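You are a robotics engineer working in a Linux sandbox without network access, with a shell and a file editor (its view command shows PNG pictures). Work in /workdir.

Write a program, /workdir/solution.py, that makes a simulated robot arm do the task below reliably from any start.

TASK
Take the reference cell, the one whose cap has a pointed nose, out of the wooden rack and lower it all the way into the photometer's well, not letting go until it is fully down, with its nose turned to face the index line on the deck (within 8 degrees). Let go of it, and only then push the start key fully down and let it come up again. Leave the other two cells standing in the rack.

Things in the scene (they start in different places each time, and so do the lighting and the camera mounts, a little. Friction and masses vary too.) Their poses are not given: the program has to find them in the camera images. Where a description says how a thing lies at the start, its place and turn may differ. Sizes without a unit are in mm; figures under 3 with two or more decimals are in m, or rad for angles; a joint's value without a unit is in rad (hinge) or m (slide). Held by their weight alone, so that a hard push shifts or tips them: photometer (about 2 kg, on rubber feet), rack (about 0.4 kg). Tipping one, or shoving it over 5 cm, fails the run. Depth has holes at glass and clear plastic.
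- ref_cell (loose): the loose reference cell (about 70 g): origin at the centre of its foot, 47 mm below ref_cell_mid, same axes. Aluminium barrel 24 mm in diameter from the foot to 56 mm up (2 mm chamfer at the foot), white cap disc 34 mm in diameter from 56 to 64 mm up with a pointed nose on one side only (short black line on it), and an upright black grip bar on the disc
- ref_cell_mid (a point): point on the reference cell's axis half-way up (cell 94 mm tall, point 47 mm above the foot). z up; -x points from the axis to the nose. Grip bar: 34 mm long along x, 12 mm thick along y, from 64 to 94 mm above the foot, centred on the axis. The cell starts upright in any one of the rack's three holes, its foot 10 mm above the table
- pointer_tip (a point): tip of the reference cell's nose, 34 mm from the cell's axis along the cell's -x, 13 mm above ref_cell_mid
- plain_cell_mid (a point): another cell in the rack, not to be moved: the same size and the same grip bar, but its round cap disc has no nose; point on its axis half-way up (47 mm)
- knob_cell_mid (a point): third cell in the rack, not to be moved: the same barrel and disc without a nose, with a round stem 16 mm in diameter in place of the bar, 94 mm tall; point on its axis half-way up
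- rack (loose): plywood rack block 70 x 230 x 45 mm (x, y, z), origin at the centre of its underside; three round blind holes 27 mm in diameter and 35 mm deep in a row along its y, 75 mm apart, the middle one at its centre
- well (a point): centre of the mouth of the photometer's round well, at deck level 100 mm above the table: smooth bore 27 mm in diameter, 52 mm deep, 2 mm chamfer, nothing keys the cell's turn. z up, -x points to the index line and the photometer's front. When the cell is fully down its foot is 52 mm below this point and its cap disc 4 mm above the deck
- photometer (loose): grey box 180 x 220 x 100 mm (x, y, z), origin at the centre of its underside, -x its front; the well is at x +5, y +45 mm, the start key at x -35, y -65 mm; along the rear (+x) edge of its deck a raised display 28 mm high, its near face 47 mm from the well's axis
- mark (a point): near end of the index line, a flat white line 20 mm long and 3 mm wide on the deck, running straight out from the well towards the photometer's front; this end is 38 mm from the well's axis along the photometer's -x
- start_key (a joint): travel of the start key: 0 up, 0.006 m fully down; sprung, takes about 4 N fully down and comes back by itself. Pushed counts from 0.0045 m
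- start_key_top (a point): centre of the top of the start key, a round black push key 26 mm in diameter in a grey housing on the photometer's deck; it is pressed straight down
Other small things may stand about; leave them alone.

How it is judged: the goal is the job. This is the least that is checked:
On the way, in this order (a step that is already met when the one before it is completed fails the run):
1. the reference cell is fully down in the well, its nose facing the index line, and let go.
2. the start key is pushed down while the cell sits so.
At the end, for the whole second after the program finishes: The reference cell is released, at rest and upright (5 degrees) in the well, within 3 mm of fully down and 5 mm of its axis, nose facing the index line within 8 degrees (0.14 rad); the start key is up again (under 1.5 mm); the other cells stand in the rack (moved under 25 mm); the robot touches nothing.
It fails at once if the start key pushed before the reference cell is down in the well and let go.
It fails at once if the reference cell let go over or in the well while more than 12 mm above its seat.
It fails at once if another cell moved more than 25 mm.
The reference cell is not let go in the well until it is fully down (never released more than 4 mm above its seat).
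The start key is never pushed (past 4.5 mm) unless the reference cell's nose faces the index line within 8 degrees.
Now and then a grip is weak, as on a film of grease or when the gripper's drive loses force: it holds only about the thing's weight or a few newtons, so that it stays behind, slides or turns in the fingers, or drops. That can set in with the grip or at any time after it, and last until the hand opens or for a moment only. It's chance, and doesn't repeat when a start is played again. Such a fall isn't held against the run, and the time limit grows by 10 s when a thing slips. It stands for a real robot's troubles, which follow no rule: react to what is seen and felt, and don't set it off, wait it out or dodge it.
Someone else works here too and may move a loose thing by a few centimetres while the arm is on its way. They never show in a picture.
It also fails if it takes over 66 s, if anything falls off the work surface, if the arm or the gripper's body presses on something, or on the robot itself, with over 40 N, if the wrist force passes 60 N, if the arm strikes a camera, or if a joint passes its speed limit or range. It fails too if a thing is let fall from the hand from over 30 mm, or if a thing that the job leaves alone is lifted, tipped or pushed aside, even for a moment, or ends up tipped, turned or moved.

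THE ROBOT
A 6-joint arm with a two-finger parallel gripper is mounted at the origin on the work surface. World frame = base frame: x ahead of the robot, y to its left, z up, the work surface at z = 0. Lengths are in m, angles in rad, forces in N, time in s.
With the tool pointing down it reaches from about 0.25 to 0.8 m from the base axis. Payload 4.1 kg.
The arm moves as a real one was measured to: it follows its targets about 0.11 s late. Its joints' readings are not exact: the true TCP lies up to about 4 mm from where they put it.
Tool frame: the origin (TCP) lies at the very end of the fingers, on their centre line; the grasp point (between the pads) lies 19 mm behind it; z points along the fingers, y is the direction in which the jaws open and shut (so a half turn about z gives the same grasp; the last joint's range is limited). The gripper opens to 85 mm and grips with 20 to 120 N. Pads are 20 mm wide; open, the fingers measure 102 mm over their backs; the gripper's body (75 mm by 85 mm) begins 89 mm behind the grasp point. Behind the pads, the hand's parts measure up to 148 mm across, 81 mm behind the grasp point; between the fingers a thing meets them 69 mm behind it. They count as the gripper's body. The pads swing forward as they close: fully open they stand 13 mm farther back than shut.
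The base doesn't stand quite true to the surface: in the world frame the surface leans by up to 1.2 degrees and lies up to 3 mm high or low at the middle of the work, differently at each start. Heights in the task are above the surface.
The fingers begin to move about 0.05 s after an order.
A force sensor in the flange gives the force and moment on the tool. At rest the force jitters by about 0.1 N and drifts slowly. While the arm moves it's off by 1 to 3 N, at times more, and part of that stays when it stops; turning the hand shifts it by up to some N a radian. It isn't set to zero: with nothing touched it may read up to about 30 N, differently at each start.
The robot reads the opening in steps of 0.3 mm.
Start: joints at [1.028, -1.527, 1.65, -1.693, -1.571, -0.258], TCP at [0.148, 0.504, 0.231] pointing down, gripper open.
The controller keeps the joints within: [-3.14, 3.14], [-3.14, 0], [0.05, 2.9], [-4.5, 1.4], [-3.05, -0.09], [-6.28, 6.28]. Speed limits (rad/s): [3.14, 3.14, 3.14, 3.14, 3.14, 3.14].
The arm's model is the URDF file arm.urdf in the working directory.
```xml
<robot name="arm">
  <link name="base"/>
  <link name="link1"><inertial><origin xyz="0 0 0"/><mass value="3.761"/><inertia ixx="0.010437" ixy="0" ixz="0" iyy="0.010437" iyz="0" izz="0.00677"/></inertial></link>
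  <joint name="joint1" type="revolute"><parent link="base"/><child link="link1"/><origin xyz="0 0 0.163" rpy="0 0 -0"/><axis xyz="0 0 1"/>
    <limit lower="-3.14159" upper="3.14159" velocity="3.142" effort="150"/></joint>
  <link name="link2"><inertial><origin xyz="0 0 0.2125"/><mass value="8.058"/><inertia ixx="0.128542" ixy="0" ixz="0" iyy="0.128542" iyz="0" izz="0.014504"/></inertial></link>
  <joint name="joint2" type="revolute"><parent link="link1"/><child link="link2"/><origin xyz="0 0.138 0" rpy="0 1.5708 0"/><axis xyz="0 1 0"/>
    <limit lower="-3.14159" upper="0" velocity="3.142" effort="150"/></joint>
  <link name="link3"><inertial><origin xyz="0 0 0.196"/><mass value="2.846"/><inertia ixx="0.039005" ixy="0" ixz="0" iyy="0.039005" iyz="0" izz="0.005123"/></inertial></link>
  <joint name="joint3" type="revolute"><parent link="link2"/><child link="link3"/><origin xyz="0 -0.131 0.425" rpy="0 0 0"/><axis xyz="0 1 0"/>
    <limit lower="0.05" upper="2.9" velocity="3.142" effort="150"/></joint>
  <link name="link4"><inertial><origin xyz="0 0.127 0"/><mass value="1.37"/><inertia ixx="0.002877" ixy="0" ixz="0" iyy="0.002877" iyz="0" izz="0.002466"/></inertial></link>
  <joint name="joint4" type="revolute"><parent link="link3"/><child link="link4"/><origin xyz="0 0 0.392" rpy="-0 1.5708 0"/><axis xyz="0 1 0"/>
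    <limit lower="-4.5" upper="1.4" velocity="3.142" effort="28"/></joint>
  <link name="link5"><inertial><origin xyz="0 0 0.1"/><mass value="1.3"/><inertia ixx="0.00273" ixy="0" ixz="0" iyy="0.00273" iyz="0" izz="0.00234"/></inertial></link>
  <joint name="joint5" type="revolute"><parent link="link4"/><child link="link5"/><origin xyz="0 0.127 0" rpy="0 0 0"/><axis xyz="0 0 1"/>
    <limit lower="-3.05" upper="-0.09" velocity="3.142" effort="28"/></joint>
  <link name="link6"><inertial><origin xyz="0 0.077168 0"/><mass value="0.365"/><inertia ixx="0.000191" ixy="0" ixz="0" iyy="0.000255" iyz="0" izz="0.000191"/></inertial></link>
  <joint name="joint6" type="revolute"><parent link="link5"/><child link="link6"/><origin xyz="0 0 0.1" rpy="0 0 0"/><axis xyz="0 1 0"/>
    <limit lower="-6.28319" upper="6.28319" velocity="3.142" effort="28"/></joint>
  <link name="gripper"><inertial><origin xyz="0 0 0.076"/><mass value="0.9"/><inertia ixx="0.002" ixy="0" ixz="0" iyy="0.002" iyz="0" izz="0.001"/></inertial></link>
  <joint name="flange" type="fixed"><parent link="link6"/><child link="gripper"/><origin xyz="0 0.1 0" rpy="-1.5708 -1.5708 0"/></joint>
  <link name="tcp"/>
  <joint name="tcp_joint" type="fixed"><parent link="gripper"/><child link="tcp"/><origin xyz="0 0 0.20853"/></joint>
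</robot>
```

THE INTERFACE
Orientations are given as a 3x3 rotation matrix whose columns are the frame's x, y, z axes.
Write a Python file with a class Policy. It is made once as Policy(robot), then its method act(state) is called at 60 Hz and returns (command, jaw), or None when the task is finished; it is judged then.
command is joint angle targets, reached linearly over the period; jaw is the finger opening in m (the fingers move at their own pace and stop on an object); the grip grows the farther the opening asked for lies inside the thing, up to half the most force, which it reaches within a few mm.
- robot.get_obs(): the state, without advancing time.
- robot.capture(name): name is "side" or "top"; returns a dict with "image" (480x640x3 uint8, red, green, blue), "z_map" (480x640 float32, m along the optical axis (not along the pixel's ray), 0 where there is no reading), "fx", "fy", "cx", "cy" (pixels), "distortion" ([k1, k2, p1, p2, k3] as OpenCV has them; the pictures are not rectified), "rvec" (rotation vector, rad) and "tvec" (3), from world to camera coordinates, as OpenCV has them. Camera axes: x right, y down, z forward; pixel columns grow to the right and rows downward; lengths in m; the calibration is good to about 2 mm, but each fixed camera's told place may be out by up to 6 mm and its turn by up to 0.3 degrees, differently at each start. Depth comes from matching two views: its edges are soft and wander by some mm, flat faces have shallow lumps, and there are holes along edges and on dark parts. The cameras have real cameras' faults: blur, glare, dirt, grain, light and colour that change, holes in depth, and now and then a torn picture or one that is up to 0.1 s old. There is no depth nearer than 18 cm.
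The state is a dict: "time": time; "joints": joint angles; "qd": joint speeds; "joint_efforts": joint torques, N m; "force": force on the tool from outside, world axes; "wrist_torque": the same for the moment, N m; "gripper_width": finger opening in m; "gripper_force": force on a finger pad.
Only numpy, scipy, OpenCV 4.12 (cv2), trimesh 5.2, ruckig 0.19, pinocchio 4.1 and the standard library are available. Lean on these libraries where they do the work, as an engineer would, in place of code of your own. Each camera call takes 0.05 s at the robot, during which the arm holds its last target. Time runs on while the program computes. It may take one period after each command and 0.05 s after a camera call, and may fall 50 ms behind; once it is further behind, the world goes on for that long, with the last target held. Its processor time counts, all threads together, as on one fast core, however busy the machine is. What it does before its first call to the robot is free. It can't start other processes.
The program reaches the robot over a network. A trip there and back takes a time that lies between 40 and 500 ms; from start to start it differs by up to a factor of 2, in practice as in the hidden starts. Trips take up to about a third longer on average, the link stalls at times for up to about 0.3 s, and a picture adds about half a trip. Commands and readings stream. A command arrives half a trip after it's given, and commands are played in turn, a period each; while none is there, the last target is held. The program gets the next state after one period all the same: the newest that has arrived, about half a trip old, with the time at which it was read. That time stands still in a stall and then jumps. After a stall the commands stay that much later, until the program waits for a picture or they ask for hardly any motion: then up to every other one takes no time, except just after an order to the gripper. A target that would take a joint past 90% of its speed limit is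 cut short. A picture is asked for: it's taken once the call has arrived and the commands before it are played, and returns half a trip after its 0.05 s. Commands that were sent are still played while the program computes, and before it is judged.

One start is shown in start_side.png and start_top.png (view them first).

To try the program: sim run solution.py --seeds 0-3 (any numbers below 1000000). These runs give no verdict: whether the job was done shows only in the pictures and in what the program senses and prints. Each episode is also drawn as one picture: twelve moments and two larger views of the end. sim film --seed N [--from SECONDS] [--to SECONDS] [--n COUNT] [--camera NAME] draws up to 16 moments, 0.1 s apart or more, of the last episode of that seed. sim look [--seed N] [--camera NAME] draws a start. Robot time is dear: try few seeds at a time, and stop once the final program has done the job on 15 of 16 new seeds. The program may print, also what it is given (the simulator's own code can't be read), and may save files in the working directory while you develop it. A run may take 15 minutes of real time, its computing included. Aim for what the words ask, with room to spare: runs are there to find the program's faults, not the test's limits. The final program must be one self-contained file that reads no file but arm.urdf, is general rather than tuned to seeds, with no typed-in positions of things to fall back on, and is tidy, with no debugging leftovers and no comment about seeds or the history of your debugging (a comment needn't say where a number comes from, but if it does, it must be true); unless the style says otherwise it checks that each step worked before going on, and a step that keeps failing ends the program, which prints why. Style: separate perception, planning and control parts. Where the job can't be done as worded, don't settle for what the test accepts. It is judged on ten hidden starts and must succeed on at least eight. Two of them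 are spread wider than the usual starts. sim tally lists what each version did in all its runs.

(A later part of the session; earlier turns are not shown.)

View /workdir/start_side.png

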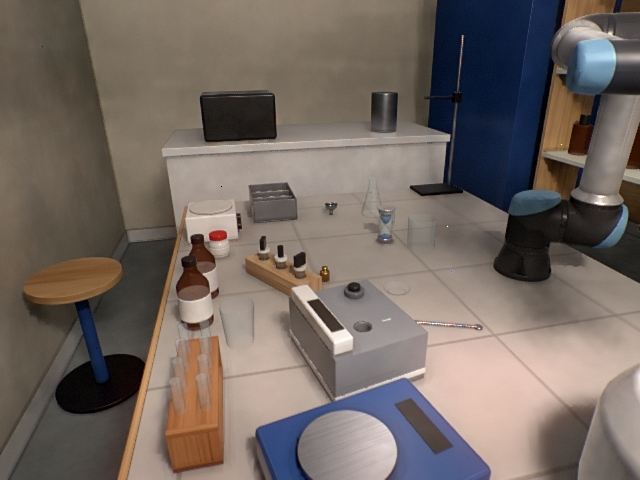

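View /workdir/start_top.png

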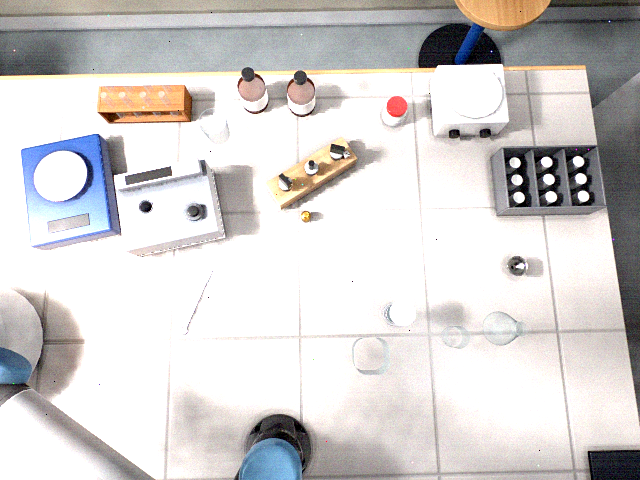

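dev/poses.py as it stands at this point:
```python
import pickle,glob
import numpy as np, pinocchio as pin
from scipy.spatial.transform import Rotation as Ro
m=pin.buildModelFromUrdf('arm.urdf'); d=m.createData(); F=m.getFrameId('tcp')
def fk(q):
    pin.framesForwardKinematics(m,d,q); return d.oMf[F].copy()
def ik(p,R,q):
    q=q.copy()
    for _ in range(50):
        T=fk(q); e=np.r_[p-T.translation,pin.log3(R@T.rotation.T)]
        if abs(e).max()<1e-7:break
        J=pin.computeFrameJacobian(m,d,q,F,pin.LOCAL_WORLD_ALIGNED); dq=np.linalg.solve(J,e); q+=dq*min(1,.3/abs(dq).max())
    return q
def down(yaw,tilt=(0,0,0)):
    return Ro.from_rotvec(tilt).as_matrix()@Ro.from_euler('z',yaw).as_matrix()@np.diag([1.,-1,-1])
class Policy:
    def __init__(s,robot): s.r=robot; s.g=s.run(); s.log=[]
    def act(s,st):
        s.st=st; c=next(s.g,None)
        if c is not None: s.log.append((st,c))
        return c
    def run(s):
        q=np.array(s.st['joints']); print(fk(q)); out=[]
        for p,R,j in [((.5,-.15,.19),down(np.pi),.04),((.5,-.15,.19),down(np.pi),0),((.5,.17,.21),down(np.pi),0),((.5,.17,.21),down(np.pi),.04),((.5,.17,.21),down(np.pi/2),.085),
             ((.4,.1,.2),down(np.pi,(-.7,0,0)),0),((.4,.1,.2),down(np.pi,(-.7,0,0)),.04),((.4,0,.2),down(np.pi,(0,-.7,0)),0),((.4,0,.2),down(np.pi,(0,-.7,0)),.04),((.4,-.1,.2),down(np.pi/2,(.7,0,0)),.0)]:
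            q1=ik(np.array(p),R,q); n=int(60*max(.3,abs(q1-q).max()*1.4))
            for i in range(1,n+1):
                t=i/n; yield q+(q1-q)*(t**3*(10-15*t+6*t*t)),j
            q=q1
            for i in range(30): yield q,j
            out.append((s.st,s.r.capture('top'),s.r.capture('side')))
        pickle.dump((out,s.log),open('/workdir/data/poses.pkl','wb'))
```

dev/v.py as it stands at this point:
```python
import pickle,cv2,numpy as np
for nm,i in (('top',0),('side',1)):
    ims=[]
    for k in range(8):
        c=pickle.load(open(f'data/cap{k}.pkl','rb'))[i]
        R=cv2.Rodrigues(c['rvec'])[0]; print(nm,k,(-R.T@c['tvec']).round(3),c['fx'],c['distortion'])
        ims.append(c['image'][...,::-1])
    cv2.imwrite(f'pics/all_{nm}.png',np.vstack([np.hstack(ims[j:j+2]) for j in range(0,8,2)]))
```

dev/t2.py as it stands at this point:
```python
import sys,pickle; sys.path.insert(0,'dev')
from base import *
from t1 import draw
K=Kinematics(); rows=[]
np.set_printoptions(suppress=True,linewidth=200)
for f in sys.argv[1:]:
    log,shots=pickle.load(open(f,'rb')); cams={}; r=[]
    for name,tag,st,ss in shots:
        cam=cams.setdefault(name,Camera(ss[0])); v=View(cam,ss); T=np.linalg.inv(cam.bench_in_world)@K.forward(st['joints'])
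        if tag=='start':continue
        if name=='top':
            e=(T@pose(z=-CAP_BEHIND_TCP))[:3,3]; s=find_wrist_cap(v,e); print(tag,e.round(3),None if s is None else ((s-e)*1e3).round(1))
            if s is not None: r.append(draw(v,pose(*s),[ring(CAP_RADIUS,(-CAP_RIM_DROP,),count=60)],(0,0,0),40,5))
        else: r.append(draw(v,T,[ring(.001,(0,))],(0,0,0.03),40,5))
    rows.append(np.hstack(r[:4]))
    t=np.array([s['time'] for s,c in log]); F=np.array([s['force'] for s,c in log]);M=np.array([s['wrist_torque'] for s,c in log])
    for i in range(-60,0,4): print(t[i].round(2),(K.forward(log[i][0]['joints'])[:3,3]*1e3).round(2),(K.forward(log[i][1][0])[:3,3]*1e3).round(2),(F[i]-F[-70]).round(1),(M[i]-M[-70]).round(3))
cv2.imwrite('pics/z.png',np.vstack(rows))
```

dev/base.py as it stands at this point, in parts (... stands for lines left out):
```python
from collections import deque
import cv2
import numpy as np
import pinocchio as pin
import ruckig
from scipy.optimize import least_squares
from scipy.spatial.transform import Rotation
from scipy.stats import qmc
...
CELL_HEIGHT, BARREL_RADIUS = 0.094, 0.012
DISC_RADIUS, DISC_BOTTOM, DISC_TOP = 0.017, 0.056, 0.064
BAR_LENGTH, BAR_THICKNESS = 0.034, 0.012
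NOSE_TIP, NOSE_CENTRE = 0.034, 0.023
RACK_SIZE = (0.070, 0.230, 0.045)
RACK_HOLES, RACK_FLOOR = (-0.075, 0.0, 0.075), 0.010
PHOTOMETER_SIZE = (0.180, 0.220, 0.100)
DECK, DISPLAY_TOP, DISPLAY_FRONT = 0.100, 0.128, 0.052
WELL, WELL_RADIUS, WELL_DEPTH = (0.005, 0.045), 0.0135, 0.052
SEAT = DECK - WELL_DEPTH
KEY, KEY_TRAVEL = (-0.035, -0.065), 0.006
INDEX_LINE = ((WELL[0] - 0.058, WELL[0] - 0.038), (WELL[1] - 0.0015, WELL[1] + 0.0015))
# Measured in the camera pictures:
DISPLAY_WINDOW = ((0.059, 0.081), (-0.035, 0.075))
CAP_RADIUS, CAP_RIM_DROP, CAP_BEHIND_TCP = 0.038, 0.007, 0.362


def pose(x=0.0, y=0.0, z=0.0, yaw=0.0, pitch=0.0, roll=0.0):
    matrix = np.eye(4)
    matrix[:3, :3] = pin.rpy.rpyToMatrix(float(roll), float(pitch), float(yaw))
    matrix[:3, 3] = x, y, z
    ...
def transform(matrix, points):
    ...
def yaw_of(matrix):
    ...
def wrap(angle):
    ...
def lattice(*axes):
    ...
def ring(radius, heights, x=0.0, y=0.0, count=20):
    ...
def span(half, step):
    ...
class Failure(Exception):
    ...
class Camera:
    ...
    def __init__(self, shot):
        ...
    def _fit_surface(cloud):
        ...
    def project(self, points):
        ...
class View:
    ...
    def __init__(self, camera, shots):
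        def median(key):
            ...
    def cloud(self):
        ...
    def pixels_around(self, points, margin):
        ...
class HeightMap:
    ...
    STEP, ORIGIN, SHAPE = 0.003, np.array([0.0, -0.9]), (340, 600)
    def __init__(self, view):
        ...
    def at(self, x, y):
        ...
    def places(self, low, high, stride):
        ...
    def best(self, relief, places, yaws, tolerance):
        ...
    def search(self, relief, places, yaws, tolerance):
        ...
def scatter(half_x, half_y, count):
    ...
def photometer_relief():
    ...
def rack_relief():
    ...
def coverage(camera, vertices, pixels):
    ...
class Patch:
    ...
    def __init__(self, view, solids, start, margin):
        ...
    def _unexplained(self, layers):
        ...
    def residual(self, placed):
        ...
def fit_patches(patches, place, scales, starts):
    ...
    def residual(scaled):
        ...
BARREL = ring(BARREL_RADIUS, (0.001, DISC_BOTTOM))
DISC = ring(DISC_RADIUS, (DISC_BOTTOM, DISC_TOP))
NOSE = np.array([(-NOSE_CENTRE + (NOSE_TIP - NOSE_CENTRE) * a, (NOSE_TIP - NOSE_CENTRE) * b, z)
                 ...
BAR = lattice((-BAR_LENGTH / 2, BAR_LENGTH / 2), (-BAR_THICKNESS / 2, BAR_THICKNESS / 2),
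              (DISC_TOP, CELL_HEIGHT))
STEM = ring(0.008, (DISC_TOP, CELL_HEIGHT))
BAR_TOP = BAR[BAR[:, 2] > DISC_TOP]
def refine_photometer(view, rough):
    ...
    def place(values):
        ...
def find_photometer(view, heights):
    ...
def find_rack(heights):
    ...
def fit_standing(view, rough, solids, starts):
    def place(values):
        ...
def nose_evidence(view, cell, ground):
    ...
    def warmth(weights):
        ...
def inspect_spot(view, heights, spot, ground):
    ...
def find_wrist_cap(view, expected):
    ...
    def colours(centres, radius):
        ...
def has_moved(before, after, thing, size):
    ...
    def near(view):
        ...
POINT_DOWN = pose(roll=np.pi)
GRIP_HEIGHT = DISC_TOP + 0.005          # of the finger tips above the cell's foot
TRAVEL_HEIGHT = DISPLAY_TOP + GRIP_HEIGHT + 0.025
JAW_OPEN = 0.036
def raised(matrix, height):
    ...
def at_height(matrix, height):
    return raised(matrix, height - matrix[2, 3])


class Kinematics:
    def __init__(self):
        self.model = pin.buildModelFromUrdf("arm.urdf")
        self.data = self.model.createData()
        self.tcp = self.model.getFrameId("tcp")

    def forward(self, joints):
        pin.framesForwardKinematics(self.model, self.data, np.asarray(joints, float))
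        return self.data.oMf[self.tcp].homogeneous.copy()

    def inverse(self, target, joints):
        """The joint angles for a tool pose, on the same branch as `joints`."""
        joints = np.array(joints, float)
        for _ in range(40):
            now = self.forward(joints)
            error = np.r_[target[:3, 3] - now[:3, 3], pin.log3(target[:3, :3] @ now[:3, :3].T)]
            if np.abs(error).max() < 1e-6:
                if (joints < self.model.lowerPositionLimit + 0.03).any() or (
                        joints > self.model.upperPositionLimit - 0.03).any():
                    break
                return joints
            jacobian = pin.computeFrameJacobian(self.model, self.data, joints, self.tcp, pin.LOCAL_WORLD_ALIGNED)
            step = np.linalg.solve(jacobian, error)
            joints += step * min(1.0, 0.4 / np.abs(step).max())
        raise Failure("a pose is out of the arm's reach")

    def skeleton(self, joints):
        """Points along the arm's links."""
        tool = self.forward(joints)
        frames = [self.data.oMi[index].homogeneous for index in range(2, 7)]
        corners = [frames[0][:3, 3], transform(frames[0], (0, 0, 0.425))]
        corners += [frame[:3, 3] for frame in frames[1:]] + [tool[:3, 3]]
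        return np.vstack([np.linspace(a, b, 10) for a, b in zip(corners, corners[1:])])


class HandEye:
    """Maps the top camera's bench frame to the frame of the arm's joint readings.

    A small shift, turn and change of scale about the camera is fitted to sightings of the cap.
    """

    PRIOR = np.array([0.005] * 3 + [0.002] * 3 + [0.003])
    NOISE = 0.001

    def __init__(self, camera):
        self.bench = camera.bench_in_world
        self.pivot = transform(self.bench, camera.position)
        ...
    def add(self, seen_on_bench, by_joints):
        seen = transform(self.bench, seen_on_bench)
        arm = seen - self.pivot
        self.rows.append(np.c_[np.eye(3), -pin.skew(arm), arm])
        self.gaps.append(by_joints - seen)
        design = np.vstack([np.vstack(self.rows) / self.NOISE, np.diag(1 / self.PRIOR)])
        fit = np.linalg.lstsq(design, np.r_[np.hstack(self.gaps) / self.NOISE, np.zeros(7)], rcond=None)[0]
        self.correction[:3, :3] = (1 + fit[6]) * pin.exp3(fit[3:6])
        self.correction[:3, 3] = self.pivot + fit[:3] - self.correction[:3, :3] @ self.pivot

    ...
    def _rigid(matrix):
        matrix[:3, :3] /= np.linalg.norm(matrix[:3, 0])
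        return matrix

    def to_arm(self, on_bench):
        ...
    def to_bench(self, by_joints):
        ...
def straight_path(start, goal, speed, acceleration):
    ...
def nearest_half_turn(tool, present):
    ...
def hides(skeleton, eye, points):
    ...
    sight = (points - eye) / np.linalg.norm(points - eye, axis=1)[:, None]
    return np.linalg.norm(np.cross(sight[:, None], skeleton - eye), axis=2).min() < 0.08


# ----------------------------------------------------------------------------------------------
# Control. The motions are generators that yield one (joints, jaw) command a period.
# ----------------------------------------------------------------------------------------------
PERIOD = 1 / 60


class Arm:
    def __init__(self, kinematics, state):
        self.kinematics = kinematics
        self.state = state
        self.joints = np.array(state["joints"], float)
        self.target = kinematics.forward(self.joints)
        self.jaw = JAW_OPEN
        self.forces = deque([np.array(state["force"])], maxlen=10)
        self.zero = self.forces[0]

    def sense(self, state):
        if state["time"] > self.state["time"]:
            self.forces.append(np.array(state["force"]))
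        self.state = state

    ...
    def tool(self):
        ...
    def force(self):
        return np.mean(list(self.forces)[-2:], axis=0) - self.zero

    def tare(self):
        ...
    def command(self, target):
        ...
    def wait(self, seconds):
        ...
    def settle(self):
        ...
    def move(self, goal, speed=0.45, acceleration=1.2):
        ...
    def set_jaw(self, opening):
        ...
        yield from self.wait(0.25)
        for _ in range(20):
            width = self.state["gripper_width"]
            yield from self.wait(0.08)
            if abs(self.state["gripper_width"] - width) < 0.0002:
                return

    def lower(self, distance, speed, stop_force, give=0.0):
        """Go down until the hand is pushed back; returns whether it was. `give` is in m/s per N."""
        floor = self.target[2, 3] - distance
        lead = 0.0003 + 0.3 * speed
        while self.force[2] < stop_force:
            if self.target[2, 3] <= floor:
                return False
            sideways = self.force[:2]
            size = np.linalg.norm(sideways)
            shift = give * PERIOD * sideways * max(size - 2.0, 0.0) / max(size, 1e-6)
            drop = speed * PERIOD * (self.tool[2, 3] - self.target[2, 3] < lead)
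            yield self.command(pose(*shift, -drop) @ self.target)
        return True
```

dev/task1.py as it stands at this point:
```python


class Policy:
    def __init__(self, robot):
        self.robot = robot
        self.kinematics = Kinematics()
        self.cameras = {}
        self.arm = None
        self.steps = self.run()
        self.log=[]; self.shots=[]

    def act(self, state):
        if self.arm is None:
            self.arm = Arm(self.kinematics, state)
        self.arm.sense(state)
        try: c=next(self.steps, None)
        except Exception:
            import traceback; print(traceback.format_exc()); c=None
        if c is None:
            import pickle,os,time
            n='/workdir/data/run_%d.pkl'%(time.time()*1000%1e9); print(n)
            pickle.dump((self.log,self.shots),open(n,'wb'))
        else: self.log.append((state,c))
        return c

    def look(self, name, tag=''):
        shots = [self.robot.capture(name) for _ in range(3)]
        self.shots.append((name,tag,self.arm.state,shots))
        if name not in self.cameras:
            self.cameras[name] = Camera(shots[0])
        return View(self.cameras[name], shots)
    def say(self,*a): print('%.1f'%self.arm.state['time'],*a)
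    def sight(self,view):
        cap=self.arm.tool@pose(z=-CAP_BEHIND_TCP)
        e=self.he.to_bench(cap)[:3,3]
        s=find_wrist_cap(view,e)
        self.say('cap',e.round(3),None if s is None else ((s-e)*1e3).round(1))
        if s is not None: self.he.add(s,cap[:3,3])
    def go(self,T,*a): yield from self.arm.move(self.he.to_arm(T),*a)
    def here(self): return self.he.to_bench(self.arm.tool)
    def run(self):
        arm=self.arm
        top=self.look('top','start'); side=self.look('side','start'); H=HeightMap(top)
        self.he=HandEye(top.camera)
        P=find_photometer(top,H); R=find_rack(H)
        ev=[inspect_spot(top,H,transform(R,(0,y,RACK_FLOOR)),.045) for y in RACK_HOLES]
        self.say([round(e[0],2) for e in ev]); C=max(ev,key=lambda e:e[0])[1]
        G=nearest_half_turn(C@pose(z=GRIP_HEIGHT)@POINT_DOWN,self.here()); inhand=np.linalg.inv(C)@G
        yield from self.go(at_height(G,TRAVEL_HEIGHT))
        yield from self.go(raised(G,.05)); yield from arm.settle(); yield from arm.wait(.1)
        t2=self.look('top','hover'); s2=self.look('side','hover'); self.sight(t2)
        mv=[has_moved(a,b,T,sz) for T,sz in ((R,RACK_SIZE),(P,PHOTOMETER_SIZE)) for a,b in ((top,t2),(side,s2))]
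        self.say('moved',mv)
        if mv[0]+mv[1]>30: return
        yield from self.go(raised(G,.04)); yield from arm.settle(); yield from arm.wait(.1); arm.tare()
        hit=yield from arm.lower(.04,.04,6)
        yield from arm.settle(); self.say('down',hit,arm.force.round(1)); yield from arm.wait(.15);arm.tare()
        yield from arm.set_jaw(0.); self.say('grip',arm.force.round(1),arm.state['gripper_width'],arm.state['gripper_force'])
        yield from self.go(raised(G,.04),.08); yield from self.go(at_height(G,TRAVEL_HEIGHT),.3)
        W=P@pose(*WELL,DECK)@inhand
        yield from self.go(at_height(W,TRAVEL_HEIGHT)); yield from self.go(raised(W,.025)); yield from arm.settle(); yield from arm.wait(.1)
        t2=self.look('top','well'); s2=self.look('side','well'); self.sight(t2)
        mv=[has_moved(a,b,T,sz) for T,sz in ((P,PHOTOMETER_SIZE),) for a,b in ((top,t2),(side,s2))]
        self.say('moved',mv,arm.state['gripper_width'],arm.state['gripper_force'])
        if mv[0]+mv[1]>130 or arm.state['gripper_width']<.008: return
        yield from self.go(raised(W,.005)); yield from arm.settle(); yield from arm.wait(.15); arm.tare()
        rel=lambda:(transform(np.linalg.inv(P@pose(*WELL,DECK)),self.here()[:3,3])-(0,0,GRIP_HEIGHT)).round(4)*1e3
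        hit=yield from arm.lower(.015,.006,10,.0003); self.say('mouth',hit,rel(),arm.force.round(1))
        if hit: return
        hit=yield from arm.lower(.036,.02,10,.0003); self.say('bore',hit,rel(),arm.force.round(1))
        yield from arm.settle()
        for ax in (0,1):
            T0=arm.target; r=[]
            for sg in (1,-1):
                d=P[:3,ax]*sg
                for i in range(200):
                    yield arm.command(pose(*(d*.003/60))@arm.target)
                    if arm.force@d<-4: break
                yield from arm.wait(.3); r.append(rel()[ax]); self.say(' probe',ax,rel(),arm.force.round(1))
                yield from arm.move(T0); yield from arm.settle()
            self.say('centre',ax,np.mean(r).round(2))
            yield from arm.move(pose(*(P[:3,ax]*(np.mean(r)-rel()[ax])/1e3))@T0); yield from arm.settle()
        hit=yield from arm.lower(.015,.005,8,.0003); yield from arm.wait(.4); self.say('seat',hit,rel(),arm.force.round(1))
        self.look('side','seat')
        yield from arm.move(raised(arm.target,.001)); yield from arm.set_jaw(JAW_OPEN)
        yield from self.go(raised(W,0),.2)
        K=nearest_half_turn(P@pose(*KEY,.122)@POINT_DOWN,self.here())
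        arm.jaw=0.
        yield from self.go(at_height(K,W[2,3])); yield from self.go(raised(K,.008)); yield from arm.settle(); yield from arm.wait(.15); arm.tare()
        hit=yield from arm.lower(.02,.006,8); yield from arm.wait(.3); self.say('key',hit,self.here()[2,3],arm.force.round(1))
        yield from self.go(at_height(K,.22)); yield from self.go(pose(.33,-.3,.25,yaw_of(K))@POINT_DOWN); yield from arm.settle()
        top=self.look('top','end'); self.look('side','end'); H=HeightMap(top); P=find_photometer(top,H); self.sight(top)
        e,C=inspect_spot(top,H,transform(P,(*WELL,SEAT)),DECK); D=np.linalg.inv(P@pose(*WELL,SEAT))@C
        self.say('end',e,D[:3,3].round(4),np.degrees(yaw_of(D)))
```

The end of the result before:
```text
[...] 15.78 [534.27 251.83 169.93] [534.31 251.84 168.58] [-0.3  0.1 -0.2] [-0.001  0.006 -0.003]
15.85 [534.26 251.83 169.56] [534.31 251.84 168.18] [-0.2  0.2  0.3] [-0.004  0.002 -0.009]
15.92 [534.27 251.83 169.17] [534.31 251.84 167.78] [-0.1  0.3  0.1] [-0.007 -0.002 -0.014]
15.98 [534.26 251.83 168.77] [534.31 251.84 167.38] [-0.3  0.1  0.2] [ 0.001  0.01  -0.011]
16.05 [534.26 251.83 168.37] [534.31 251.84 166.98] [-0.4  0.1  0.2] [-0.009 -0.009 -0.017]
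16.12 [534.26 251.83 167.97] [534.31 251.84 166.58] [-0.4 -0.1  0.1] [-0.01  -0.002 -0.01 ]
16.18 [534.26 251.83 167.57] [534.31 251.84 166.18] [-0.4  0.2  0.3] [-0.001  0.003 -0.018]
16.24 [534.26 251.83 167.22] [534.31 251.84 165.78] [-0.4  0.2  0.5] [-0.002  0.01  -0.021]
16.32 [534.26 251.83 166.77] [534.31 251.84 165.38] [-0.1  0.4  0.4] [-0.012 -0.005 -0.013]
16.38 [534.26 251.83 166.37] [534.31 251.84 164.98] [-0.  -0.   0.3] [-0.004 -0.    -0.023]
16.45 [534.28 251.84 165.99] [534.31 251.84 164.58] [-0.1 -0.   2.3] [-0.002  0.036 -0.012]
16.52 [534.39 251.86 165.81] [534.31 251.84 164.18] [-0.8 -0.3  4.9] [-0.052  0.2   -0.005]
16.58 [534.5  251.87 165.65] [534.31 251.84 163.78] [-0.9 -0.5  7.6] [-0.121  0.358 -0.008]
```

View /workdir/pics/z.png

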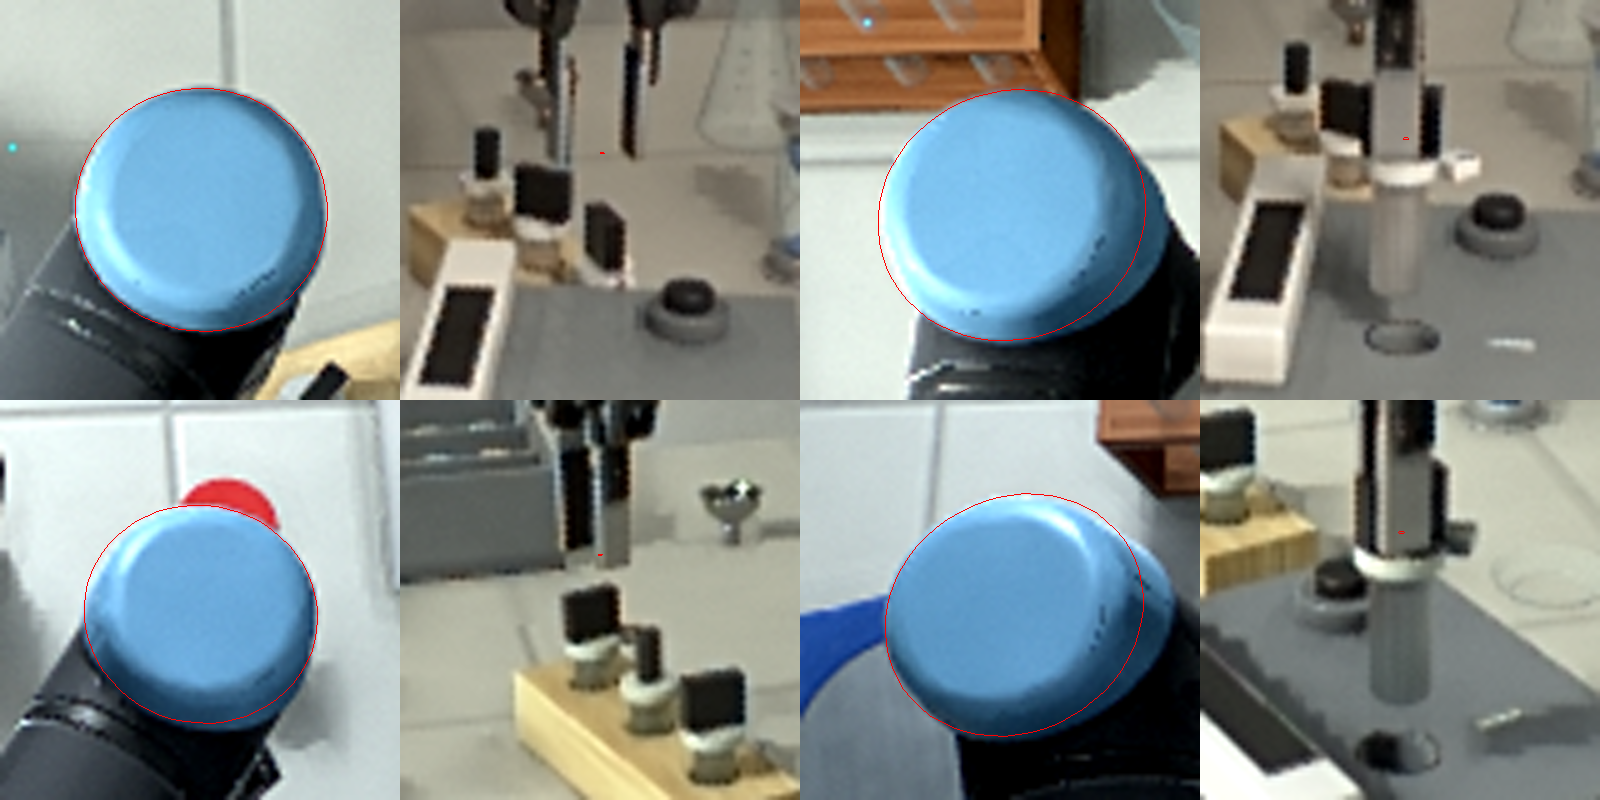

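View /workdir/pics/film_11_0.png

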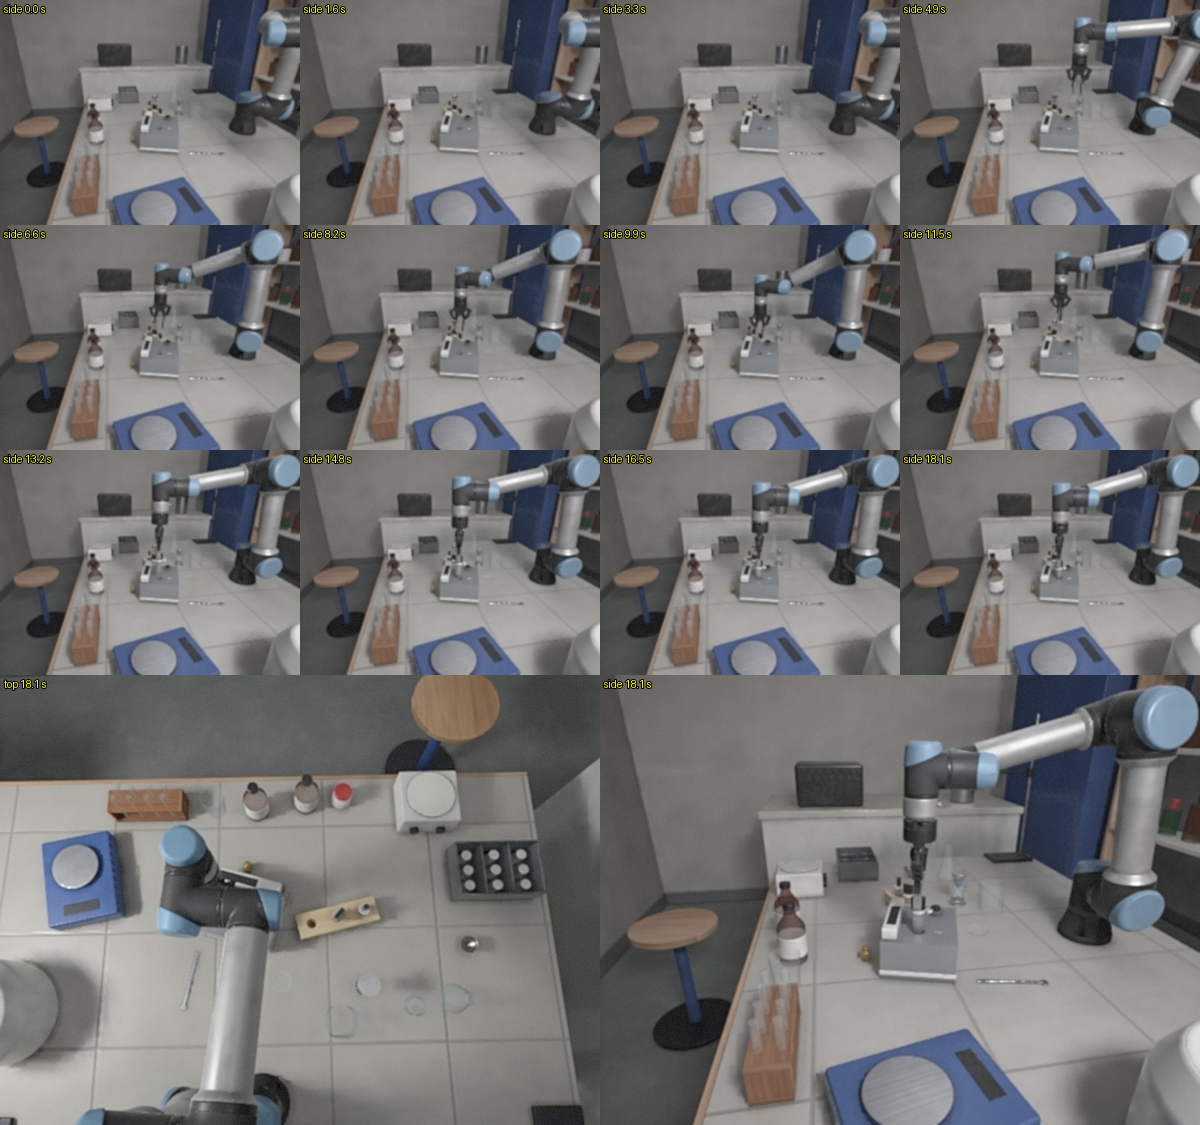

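```bash
cd /workdir; python - <<'E'
s=open('dev/poses.py').read()
a=s.index("    def run(s):")
s=s[:a]+'''    def run(s):
        q=np.array(s.st['joints']); out=[(s.st,s.r.capture('top'))]; j=0.
        Z=(0,0,0)
        for p,t in [((.4,.2,.22),Z),((.55,.2,.22),Z),((.6,.05,.22),Z),((.45,.05,.3),Z),((.45,.05,.2),Z),((.33,-.1,.22),Z),((.55,-.15,.2),Z),((.55,-.15,.3),Z),((.6,-.35,.22),Z),((.42,-.35,.22),Z),((.25,-.4,.24),Z),((.05,-.4,.24),Z)]:
            q1=ik(np.array(p),down(np.pi/2,t),q); n=int(60*max(.5,abs(q1-q).max()*1.2))
            for i in range(1,n+1):
                t=i/n; yield q+(q1-q)*(t**3*(10-15*t+6*t*t)),j
            q=q1
            for i in range(32): yield q,j
            out.append((s.st,s.r.capture('top')))
        import time
        n='/workdir/data/sweep_%d.pkl'%(time.time()*1000%1e9); print(n); pickle.dump(out,open(n,'wb'))
'''
open('dev/sweep.py','w').write(s)
E
sim run dev/sweep.py --seeds 0-2; cat > dev/t3.py <<'E'
import sys,pickle,glob; sys.path.insert(0,'dev')
import base
from base import *
K=Kinematics();np.set_printoptions(suppress=True,linewidth=200)
for f in sorted(glob.glob('data/sweep*')):
    out=pickle.load(open(f,'rb')); cam=Camera(out[0][1]); print(f,cam.position.round(3))
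    for st,c in out[1:]:
        v=View(cam,[c]*3); T=np.linalg.inv(cam.bench_in_world)@K.forward(st['joints'])
        e=(T@pose(z=-CAP_BEHIND_TCP))[:3,3]; s=find_wrist_cap(v,e)
        if s is None: print(e.round(3)); continue
        # depth-only centre of the flat top
        p=v.cloud(); p=p[(np.hypot(*(p-s)[:,:2].T)<.05)&(p[:,2]>s[2]-.004)]
        print(e.round(3),((s-e)*1e3).round(1),((p.mean(0)-e)*1e3).round(1),np.degrees(st['joints'][0]).round())
E
python dev/t3.py
```

```text
seed 0: ran (16.87 s)
  peaks (forces smoothed over 0.04 s; joint_speed as a share of its limit): {'wrist_N': 5.03, 'joint_speed': 0.49}
  printed:
    /workdir/data/sweep_216786939.pkl
seed 1: ran (16.86 s)
  peaks (forces smoothed over 0.04 s; joint_speed as a share of its limit): {'wrist_N': 5.19, 'joint_speed': 0.48}
  printed:
    /workdir/data/sweep_216786952.pkl
seed 2: ran (17.07 s, 0.05 s of it while the program computed)
  peaks (forces smoothed over 0.04 s; joint_speed as a share of its limit): {'wrist_N': 4.91, 'joint_speed': 0.49}
  printed:
    /workdir/data/sweep_216786623.pkl
seed 0 drawn, picture: /workdir/pics/film_14_0.png
seed 1 drawn, picture: /workdir/pics/film_14_1.png
seed 2 drawn, picture: /workdir/pics/film_14_2.png
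3 run
data/sweep_216786623.pkl [ 0.273 -0.08   1.235]
[0.404 0.208 0.578] [ 5.6 -1.6  5.3] [ 4.2 -2.9  5.1] 9.0
[0.554 0.208 0.577] [ 4.2 -2.6  5.4] [ 2.6 -3.7  4.8] 7.0
[0.604 0.058 0.578] [ 2.8 -2.   5.3] [ 1.8 -1.9  4.8] -8.0
[0.454 0.059 0.659] [ 3.  -2.   6.1] [ 2.3 -2.1  5.6] -11.0
[0.454 0.058 0.559] [ 3.4 -1.8  5.6] [ 2.7 -1.9  5.1] -11.0
[ 0.334 -0.092  0.582] [3.2 0.2 6. ] [ 2.9 -0.3  5.7] -40.0
[ 0.554 -0.142  0.561] [ 2.8 -0.2  4.8] [ 1.4 -1.   4.5] -29.0
[ 0.554 -0.141  0.661] [3.2 0.4 5.2] [ 1.4 -0.3  4.7] -29.0
[ 0.604 -0.342  0.584] [4.4 1.  4.1] [-0.1  2.1  3.6] -41.0
[ 0.424 -0.342  0.585] [4.  1.4 4.8] [2.1 1.6 4.4] -54.0
[ 0.254 -0.392  0.607] [4.  2.2 5.1] [4.2 2.9 4.6] -74.0
[ 0.054 -0.392  0.608]
data/sweep_216786939.pkl [ 0.275 -0.106  1.203]
[0.399 0.207 0.569] [ 5.  -3.6  7.6] [ 4.7 -5.5  7.3] 9.0
[0.549 0.207 0.569] [ 3.2 -5.4  6.4] [ 2.1 -5.7  6. ] 7.0
[0.599 0.057 0.571] [ 1.4 -3.4  6.5] [ 1.  -3.5  6. ] -8.0
[0.449 0.058 0.651] [ 2.8 -3.4  7.1] [ 2.4 -3.8  6.7] -11.0
[0.449 0.057 0.551] [ 2.6 -3.4  8. ] [ 2.6 -3.1  7.3] -11.0
[ 0.329 -0.093  0.573] [ 2.6 -0.6  8. ] [3.1 0.  7.6] -40.0
[ 0.549 -0.143  0.554] [ 0.4 -0.6  6.5] [ 0.1 -0.7  5.9] -29.0
[ 0.549 -0.142  0.654] [ 0.8 -1.2  6.1] [ 0.  -0.1  5.6] -29.0
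[ 0.599 -0.343  0.576] [1.6 2.4 5.2] [-2.   0.5  4.6] -41.0
[ 0.419 -0.343  0.576] [2.2 2.8 6.1] [0.7 3.4 5.7] -54.0
[ 0.249 -0.393  0.597] [3.  4.2 6.5] [2.5 4.5 6. ] -74.0
[ 0.049 -0.393  0.596]
data/sweep_216786952.pkl [ 0.256 -0.091  1.231]
[0.389 0.202 0.579] [-3.4  3.   2.8] [-4.   2.   2.5] 9.0
[0.539 0.202 0.582] [-5.   2.6  2.2] [-6.3  1.6  1.8] 7.0
[0.589 0.052 0.584] [-6.4  5.   0.9] [-7.4  4.2  0.5] -8.0
[0.438 0.052 0.661] [-5.6  3.   2. ] [-5.5  3.   1.7] -11.0
[0.44  0.052 0.561] [-5.   4.   2.1] [-5.2  3.6  1.8] -11.0
[ 0.319 -0.098  0.579] [-4.6  5.8  2.4] [-4.6  5.8  2. ] -40.0
[ 0.54  -0.148  0.563] [-5.8  6.4  0.5] [-5.8  6.  -0.1] -29.0
[ 0.538 -0.148  0.663] [-6.8  5.4  0.6] [-6.8  5.4 -0.1] -29.0
[ 0.589 -0.348  0.585] [-5.6  7.8 -1.7] [-7.6  8.9 -2.1] -41.0
[ 0.409 -0.348  0.582] [-4.8  8.2 -0.1] [-5.2  8.8 -0.6] -54.0
[ 0.239 -0.398  0.599] [-2.4  8.8  0.7] [-3.2  9.5 -0.1] -74.0
[ 0.039 -0.398  0.595]
```

```bash
cd /workdir; cat > dev/t4.py <<'E'
import sys,pickle,glob; sys.path.insert(0,'dev')
from base import *
K=Kinematics();np.set_printoptions(suppress=True,linewidth=200)
for f in sorted(glob.glob('data/sweep*')):
    out=pickle.load(open(f,'rb')); cam=Camera(out[0][1]); A=[];b=[]
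    for st,c in out[1:]:
        v=View(cam,[c]*3); T=np.linalg.inv(cam.bench_in_world)@K.forward(st['joints'])
        e=(T@pose(z=-CAP_BEHIND_TCP))[:3,3]; s=find_wrist_cap(v,e)
        if s is None: continue
        q=st['joints'][0]; d=e-cam.position; u=d[:2]/np.hypot(*d[:2])
        A+= [[1,0,-d[1],d[0],np.cos(q),-np.sin(q),u[0]],[0,1,d[0],d[1],np.sin(q),np.cos(q),u[1]]]; b+=list((s-e)[:2]*1e3)
    A=np.array(A);b=np.array(b)
    for cols in ([0,1,2,3],[0,1,2,4,5],[0,1,2,3,4,5],[0,1,2,3,4,5,6]):
        w=np.linalg.lstsq(A[:,cols],b,rcond=None)[0]; print(cols,w.round(1),(A[:,cols]@w-b).std().round(2))
for k in range(8):
    cs=pickle.load(open(f'data/cap{k}.pkl','rb')); cam=Camera(cs[0]); v=View(cam,cs[::2]); H=HeightMap(v); R=find_rack(H); ps=[]
    for y in RACK_HOLES:
        rough=R@pose(0,y,.01); sh=span(.003,.003)
        a=fit_standing(v,rough,[DISC,BAR,BAR_TOP],lattice(sh,sh,np.arange(0,np.pi,np.pi/9))); b=fit_standing(v,rough,[DISC,STEM,STEM[1::2]],lattice(sh,sh,(0.,)))
        ps.append(transform(np.linalg.inv(R),max(a,b,key=lambda t:t[1])[0][:3,3])[:2])
    print(k,(np.array(ps)*1e3).round(1).tolist(),np.linalg.norm(ps[0]-ps[2]).round(4))
E
python dev/t4.py
```

```text
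[0, 1, 2, 3] [ 4.9 -0.1 -1.5 -6. ] 0.71
[0, 1, 2, 4, 5] [ 7.3  0.7  2.4 -2.8 -3.3] 0.53
[0, 1, 2, 3, 4, 5] [ 7.   0.8  2.4 -1.1 -2.3 -3.1] 0.53
[0, 1, 2, 3, 4, 5, 6] [ 5.9  0.4  0.4  0.4 -0.7 -1.4 -1.7] 0.49
[0, 1, 2, 3] [  4.6   0.1  -4.3 -12.3] 0.72
[0, 1, 2, 4, 5] [ 8.9  0.6  1.2 -5.6 -5.1] 0.79
[0, 1, 2, 3, 4, 5] [ 6.6  1.6  1.2 -8.6 -1.3 -3.9] 0.52
[0, 1, 2, 3, 4, 5, 6] [ 6.   1.1 -0.6 -7.  -0.7 -2.6 -1.1] 0.5
[0, 1, 2, 3] [-3.1  5.6 -0.4 -9.7] 0.59
[0, 1, 2, 4, 5] [-0.1  5.5  2.  -4.7 -2.8] 0.73
[0, 1, 2, 3, 4, 5] [-2.   6.2  2.  -7.3 -1.1 -1.8] 0.53
[0, 1, 2, 3, 4, 5, 6] [-3.8  5.5 -1.6 -4.5  1.5  1.2 -2.9] 0.43
0 [[-0.7, -73.2], [-1.6, 2.2], [0.0, 75.6]] 0.1488
1 [[-2.4, -75.5], [0.1, -0.6], [1.2, 73.5]] 0.149
2 [[-0.5, -72.1], [1.1, 2.4], [2.6, 77.0]] 0.1492
3 [[-1.0, -74.2], [-0.5, 0.2], [-1.0, 75.1]] 0.1493
4 [[3.5, -75.2], [2.0, -0.8], [1.2, 74.6]] 0.1498
5 [[-0.1, -75.9], [0.4, -1.2], [0.3, 72.7]] 0.1486
6 [[-0.1, -79.5], [0.0, -4.7], [0.5, 70.1]] 0.1496
7 [[-0.5, -74.2], [-0.9, 0.2], [-1.4, 75.2]] 0.1494
```

```bash
cd /workdir; cat > dev/t5.py <<'E'
import sys,pickle,glob; sys.path.insert(0,'dev')
import base
from base import *
K=Kinematics();np.set_printoptions(suppress=True,linewidth=200)
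rows=[]
for f in sorted(glob.glob('data/sweep*')):
    out=pickle.load(open(f,'rb')); cam=Camera(out[0][1]); r=[]
    for st,c in [out[i] for i in (2,5,6,7,9,11)]:
        v=View(cam,[c]*3); T=np.linalg.inv(cam.bench_in_world)@K.forward(st['joints'])
        e=(T@pose(z=-CAP_BEHIND_TCP))[:3,3]; s=find_wrist_cap(v,e)
        g=lattice(span(.05,.00035),span(.05,.00035),(-.007,)); n=int(len(g)**.5)
        im=cv2.remap(v.image,cam.project(g*(-1,-1,1)+s).astype(np.float32).reshape(n,n,2),None,cv2.INTER_CUBIC).clip(0,255).astype(np.uint8)[...,::-1].copy()
        cv2.circle(im,(n//2,n//2),round(.038/.00035),(0,0,255)); cv2.circle(im,(n//2,n//2),round(.028/.00035),(0,0,255)); r.append(im)
    rows.append(np.hstack(r))
cv2.imwrite('pics/z.png',np.vstack(rows))
E
python dev/t5.py
```

View /workdir/pics/z.png

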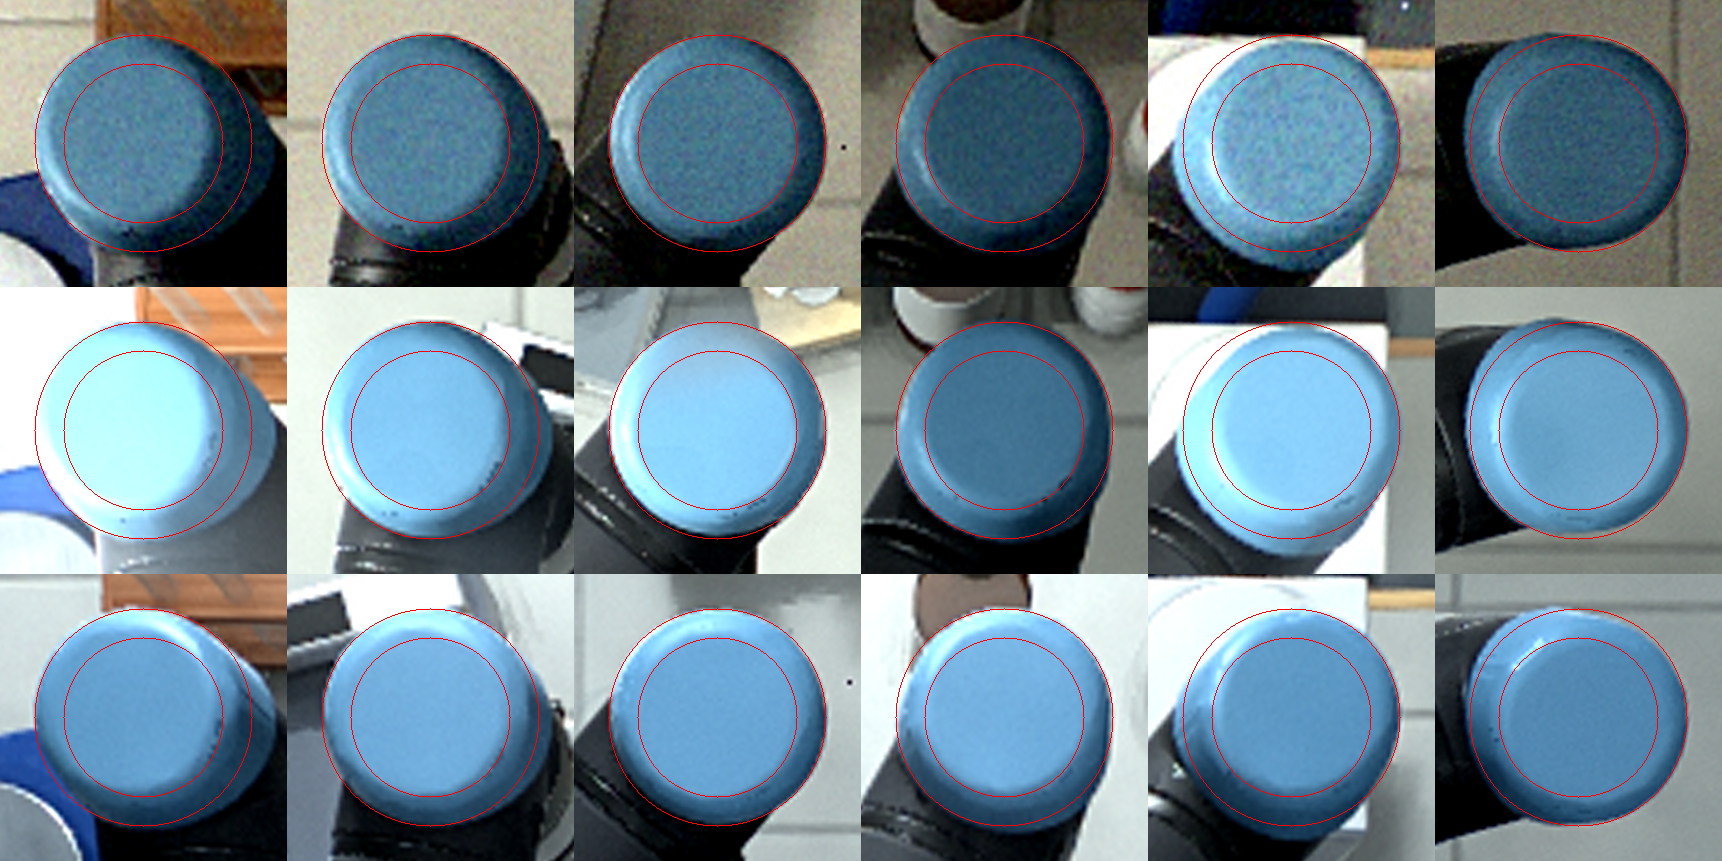

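```bash
cd /workdir; python - <<'E'
s=open('dev/base.py').read()
s=s.replace("0.038, 0.007, 0.362","0.0375, 0.009, 0.363").replace("[0.002] * 3 + [0.003]","[0.002] * 3 + [0.008]")
s=s.replace("np.c_[np.eye(3), -pin.skew(arm), arm]","np.c_[np.eye(3), -pin.skew(arm), arm * (1, 1, 0)]")
s=s.replace("(1 + fit[6]) * pin.exp3(fit[3:6])","pin.exp3(fit[3:6]) * (1 + fit[6], 1 + fit[6], 1)")
s=s.replace("matrix[:3, :3] /= np.linalg.norm(matrix[:3, 0])","matrix[:3, :3] = Rotation.from_matrix(matrix[:3, :3]).as_matrix()")
s=s.replace('''deque([np.array(state["force"])], maxlen=10)''','''deque([np.r_[state["force"], state["wrist_torque"]]], maxlen=10)''')
s=s.replace('''self.forces.append(np.array(state["force"]))''','''self.forces.append(np.r_[state["force"], state["wrist_torque"]])''')
s=s.replace('''        return np.mean(list(self.forces)[-2:], axis=0) - self.zero
''','''        """Force on a hand that points down. The moment gives its sideways part most cleanly."""
        _, _, up, about_x, about_y, _ = np.mean(list(self.forces)[-2:], axis=0) - self.zero
        return np.array([-about_y / LEVER, about_x / LEVER, up])
''')
s=s.replace("PERIOD = 1 / 60\n","PERIOD = 1 / 60\nLEVER = 0.28\n")
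a=s.index("    def lower(")
s=s[:a]+'''    def lower(self, distance, speed, push, give=0.0, patience=0.0):
        """Go down with at most `push` N, giving way sideways at `give` m/s per N.

        Returns whether the hand was held up for longer than `patience` seconds.
        """
        floor = self.target[2, 3] - distance
        lead = 0.0005 + 0.3 * speed
        stalled = 0.0
        while self.target[2, 3] > floor:
            force = self.force
            stalled = stalled + PERIOD if force[2] > 0.7 * push else 0.0
            if stalled > patience:
                return True
            size = np.linalg.norm(force[:2])
            shift = give * PERIOD * force[:2] * np.clip(size - 0.4, 0.0, 3.0) / max(size, 1e-6)
            rate = speed * np.clip(1.5 * (1 - force[2] / push), -0.5, 1.0)
            if self.tool[2, 3] - self.target[2, 3] > lead + push / STIFFNESS:
                rate = min(rate, 0.0)
            yield self.command(pose(*shift, -rate * PERIOD) @ self.target)
        return False
'''
s=s.replace("LEVER = 0.28\n","LEVER = 0.28\nSTIFFNESS = 10000.0\n")
open('dev/base.py','w').write(s)
t=open('dev/task1.py').read()
t=t.replace("arm.lower(.015,.006,10,.0003)","arm.lower(.015,.007,6,.001,2.5)").replace("arm.lower(.036,.02,10,.0003)","arm.lower(.036,.02,8,.001,.5)").replace("arm.lower(.015,.005,8,.0003)","arm.lower(.015,.006,8,.001,.3)").replace("d<-4","d<-2").replace("arm.lower(.02,.006,8)","arm.lower(.02,.006,10,0,.3)")
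t=t.replace("mv[0]+mv[1]>130","mv[0]+mv[1]>200")
open('dev/task1.py','w').write(t)
E
cat dev/base.py dev/task1.py > dev/v1.py; time sim run dev/v1.py --seeds 0-3
```

```text
seed 0: ran (37.48 s, 1.3 s of it while the program computed)
  peaks (forces smoothed over 0.04 s; joint_speed as a share of its limit): {'wrist_N': 35.63, 'joint_speed': 0.49}
  printed:
    0.0 [0.0, np.float64(0.02), np.float64(0.93)]
    4.6 cap [ 0.473 -0.146  0.492] [2.4 0.  6.2]
    4.6 moved [0, 0, 0, 0]
    7.5 down False [ 0.1 -0.   0. ]
    8.1 grip [0.5 0.2 1.4] 0.008525 61.354774487006125
    11.5 cap [0.537 0.096 0.557] [ 1.8 -2.2 -0.1]
    11.5 moved [0, 23] 0.008525 61.18949988634995
    15.3 mouth False [-0.3 -0.7 -8.9] [-0.3 -0.2  0.1]
    17.1 bore False [ -0.1  -1.2 -41.6] [-0.3 -0.3  0.2]
    18.1  probe 0 [  0.7  -1.4 -46.6] [-5.1 -0.9  0.9]
    19.8  probe 0 [ -2.6  -1.4 -46.3] [ 3.9 -2.6 -1.1]
    20.1 centre 0 -0.95
    21.1  probe 1 [ -0.7  -0.6 -46.5] [-1.9 -4.2  0.6]
    22.9  probe 1 [ -0.8  -4.4 -46.3] [ 1.5  4.7 -0.6]
    23.3 centre 1 -2.5
    25.7 seat True [ -0.6  -2.4 -52.6] [-3.2  0.3 19.3]
    32.6 key True 0.11544404467801085 [-12.1   3.   24.3]
    34.8 cap [ 0.33  -0.3    0.613] [-0.2  2.  -0.1]
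    34.8 end -0.16092734960840466 [ 0.0015 -0.0042  0.    ] -159.3911326079815
    /workdir/data/run_217015146.pkl
seed 1: ran (19.32 s, 0.78 s of it while the program computed)
  peaks (forces smoothed over 0.04 s; joint_speed as a share of its limit): {'wrist_N': 9.6, 'joint_speed': 0.39}
  printed:
    0.0 [np.float64(0.65), 0.0, np.float64(0.1)]
    4.9 cap [ 0.564 -0.226  0.492] [-4.6  6.8 -1.3]
    4.9 moved [0, 0, 0, 0]
    7.6 down False [0.  0.  0.2]
    8.2 grip [-0.1  0.4  2.9] 0.008525 61.6567325592041
    12.0 cap [0.526 0.257 0.557] [ 1.  -0.6  2.2]
    12.0 moved [0, 15] 0.008525 61.28194212913513
    17.9 mouth True [-0.  -0.2 -1.7] [-0.1 -0.1  6.3]
    /workdir/data/run_216970055.pkl
seed 2: stopped at 66.00 s: out of time (66.0 s, 0.97 s of it while the program computed)
  peaks (forces smoothed over 0.04 s; joint_speed as a share of its limit): {'wrist_N': 28.41, 'joint_speed': 0.41}; upsets: ['photometer was moved 19 mm at 13.5 s']
  printed:
    0.0 [0.0, np.float64(0.83), np.float64(0.11)]
    5.2 cap [ 0.625 -0.243  0.492] [ 4.8 -0.4  3.1]
    5.2 moved [0, 0, 0, 0]
    8.0 down False [0.  0.  0.2]
    8.6 grip [ 0.1 -0.1  0.4] 0.008525 61.51804823377461
    12.2 cap [0.494 0.132 0.557] [ 1.  -1.6  1.5]
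    12.2 moved [0, 21] 0.008525 61.48944631742779
seed 3: ran (14.11 s, 0.62 s of it while the program computed)
  peaks (forces smoothed over 0.04 s; joint_speed as a share of its limit): {'wrist_N': 3.2, 'joint_speed': 0.42}; upsets: ['photometer was moved 25 mm at 10.4 s']
  printed:
    0.0 [0.0, np.float64(0.63), np.float64(-0.01)]
    4.7 cap [ 0.582 -0.266  0.492] [-1.2 -2.4  5.9]
    4.7 moved [0, 0, 0, 0]
    7.5 down False [-0.  -0.  -0.3]
    8.0 grip [-0.1  0.6  1.6] 0.008525 61.40160075203312
    11.9 cap [0.634 0.211 0.557] [ 2. -2. -2.]
    11.9 moved [1139, 2196] 0.010571 24.470699429512024
    /workdir/data/run_216957731.pkl
seed 0 drawn, picture: /workdir/pics/film_18_0.png
seed 1 drawn, picture: /workdir/pics/film_18_1.png
seed 2 drawn, picture: /workdir/pics/film_18_2.png
seed 3 drawn, picture: /workdir/pics/film_18_3.png
4 run

real	2m50.580s
user	0m0.058s
sys	0m0.013s
```

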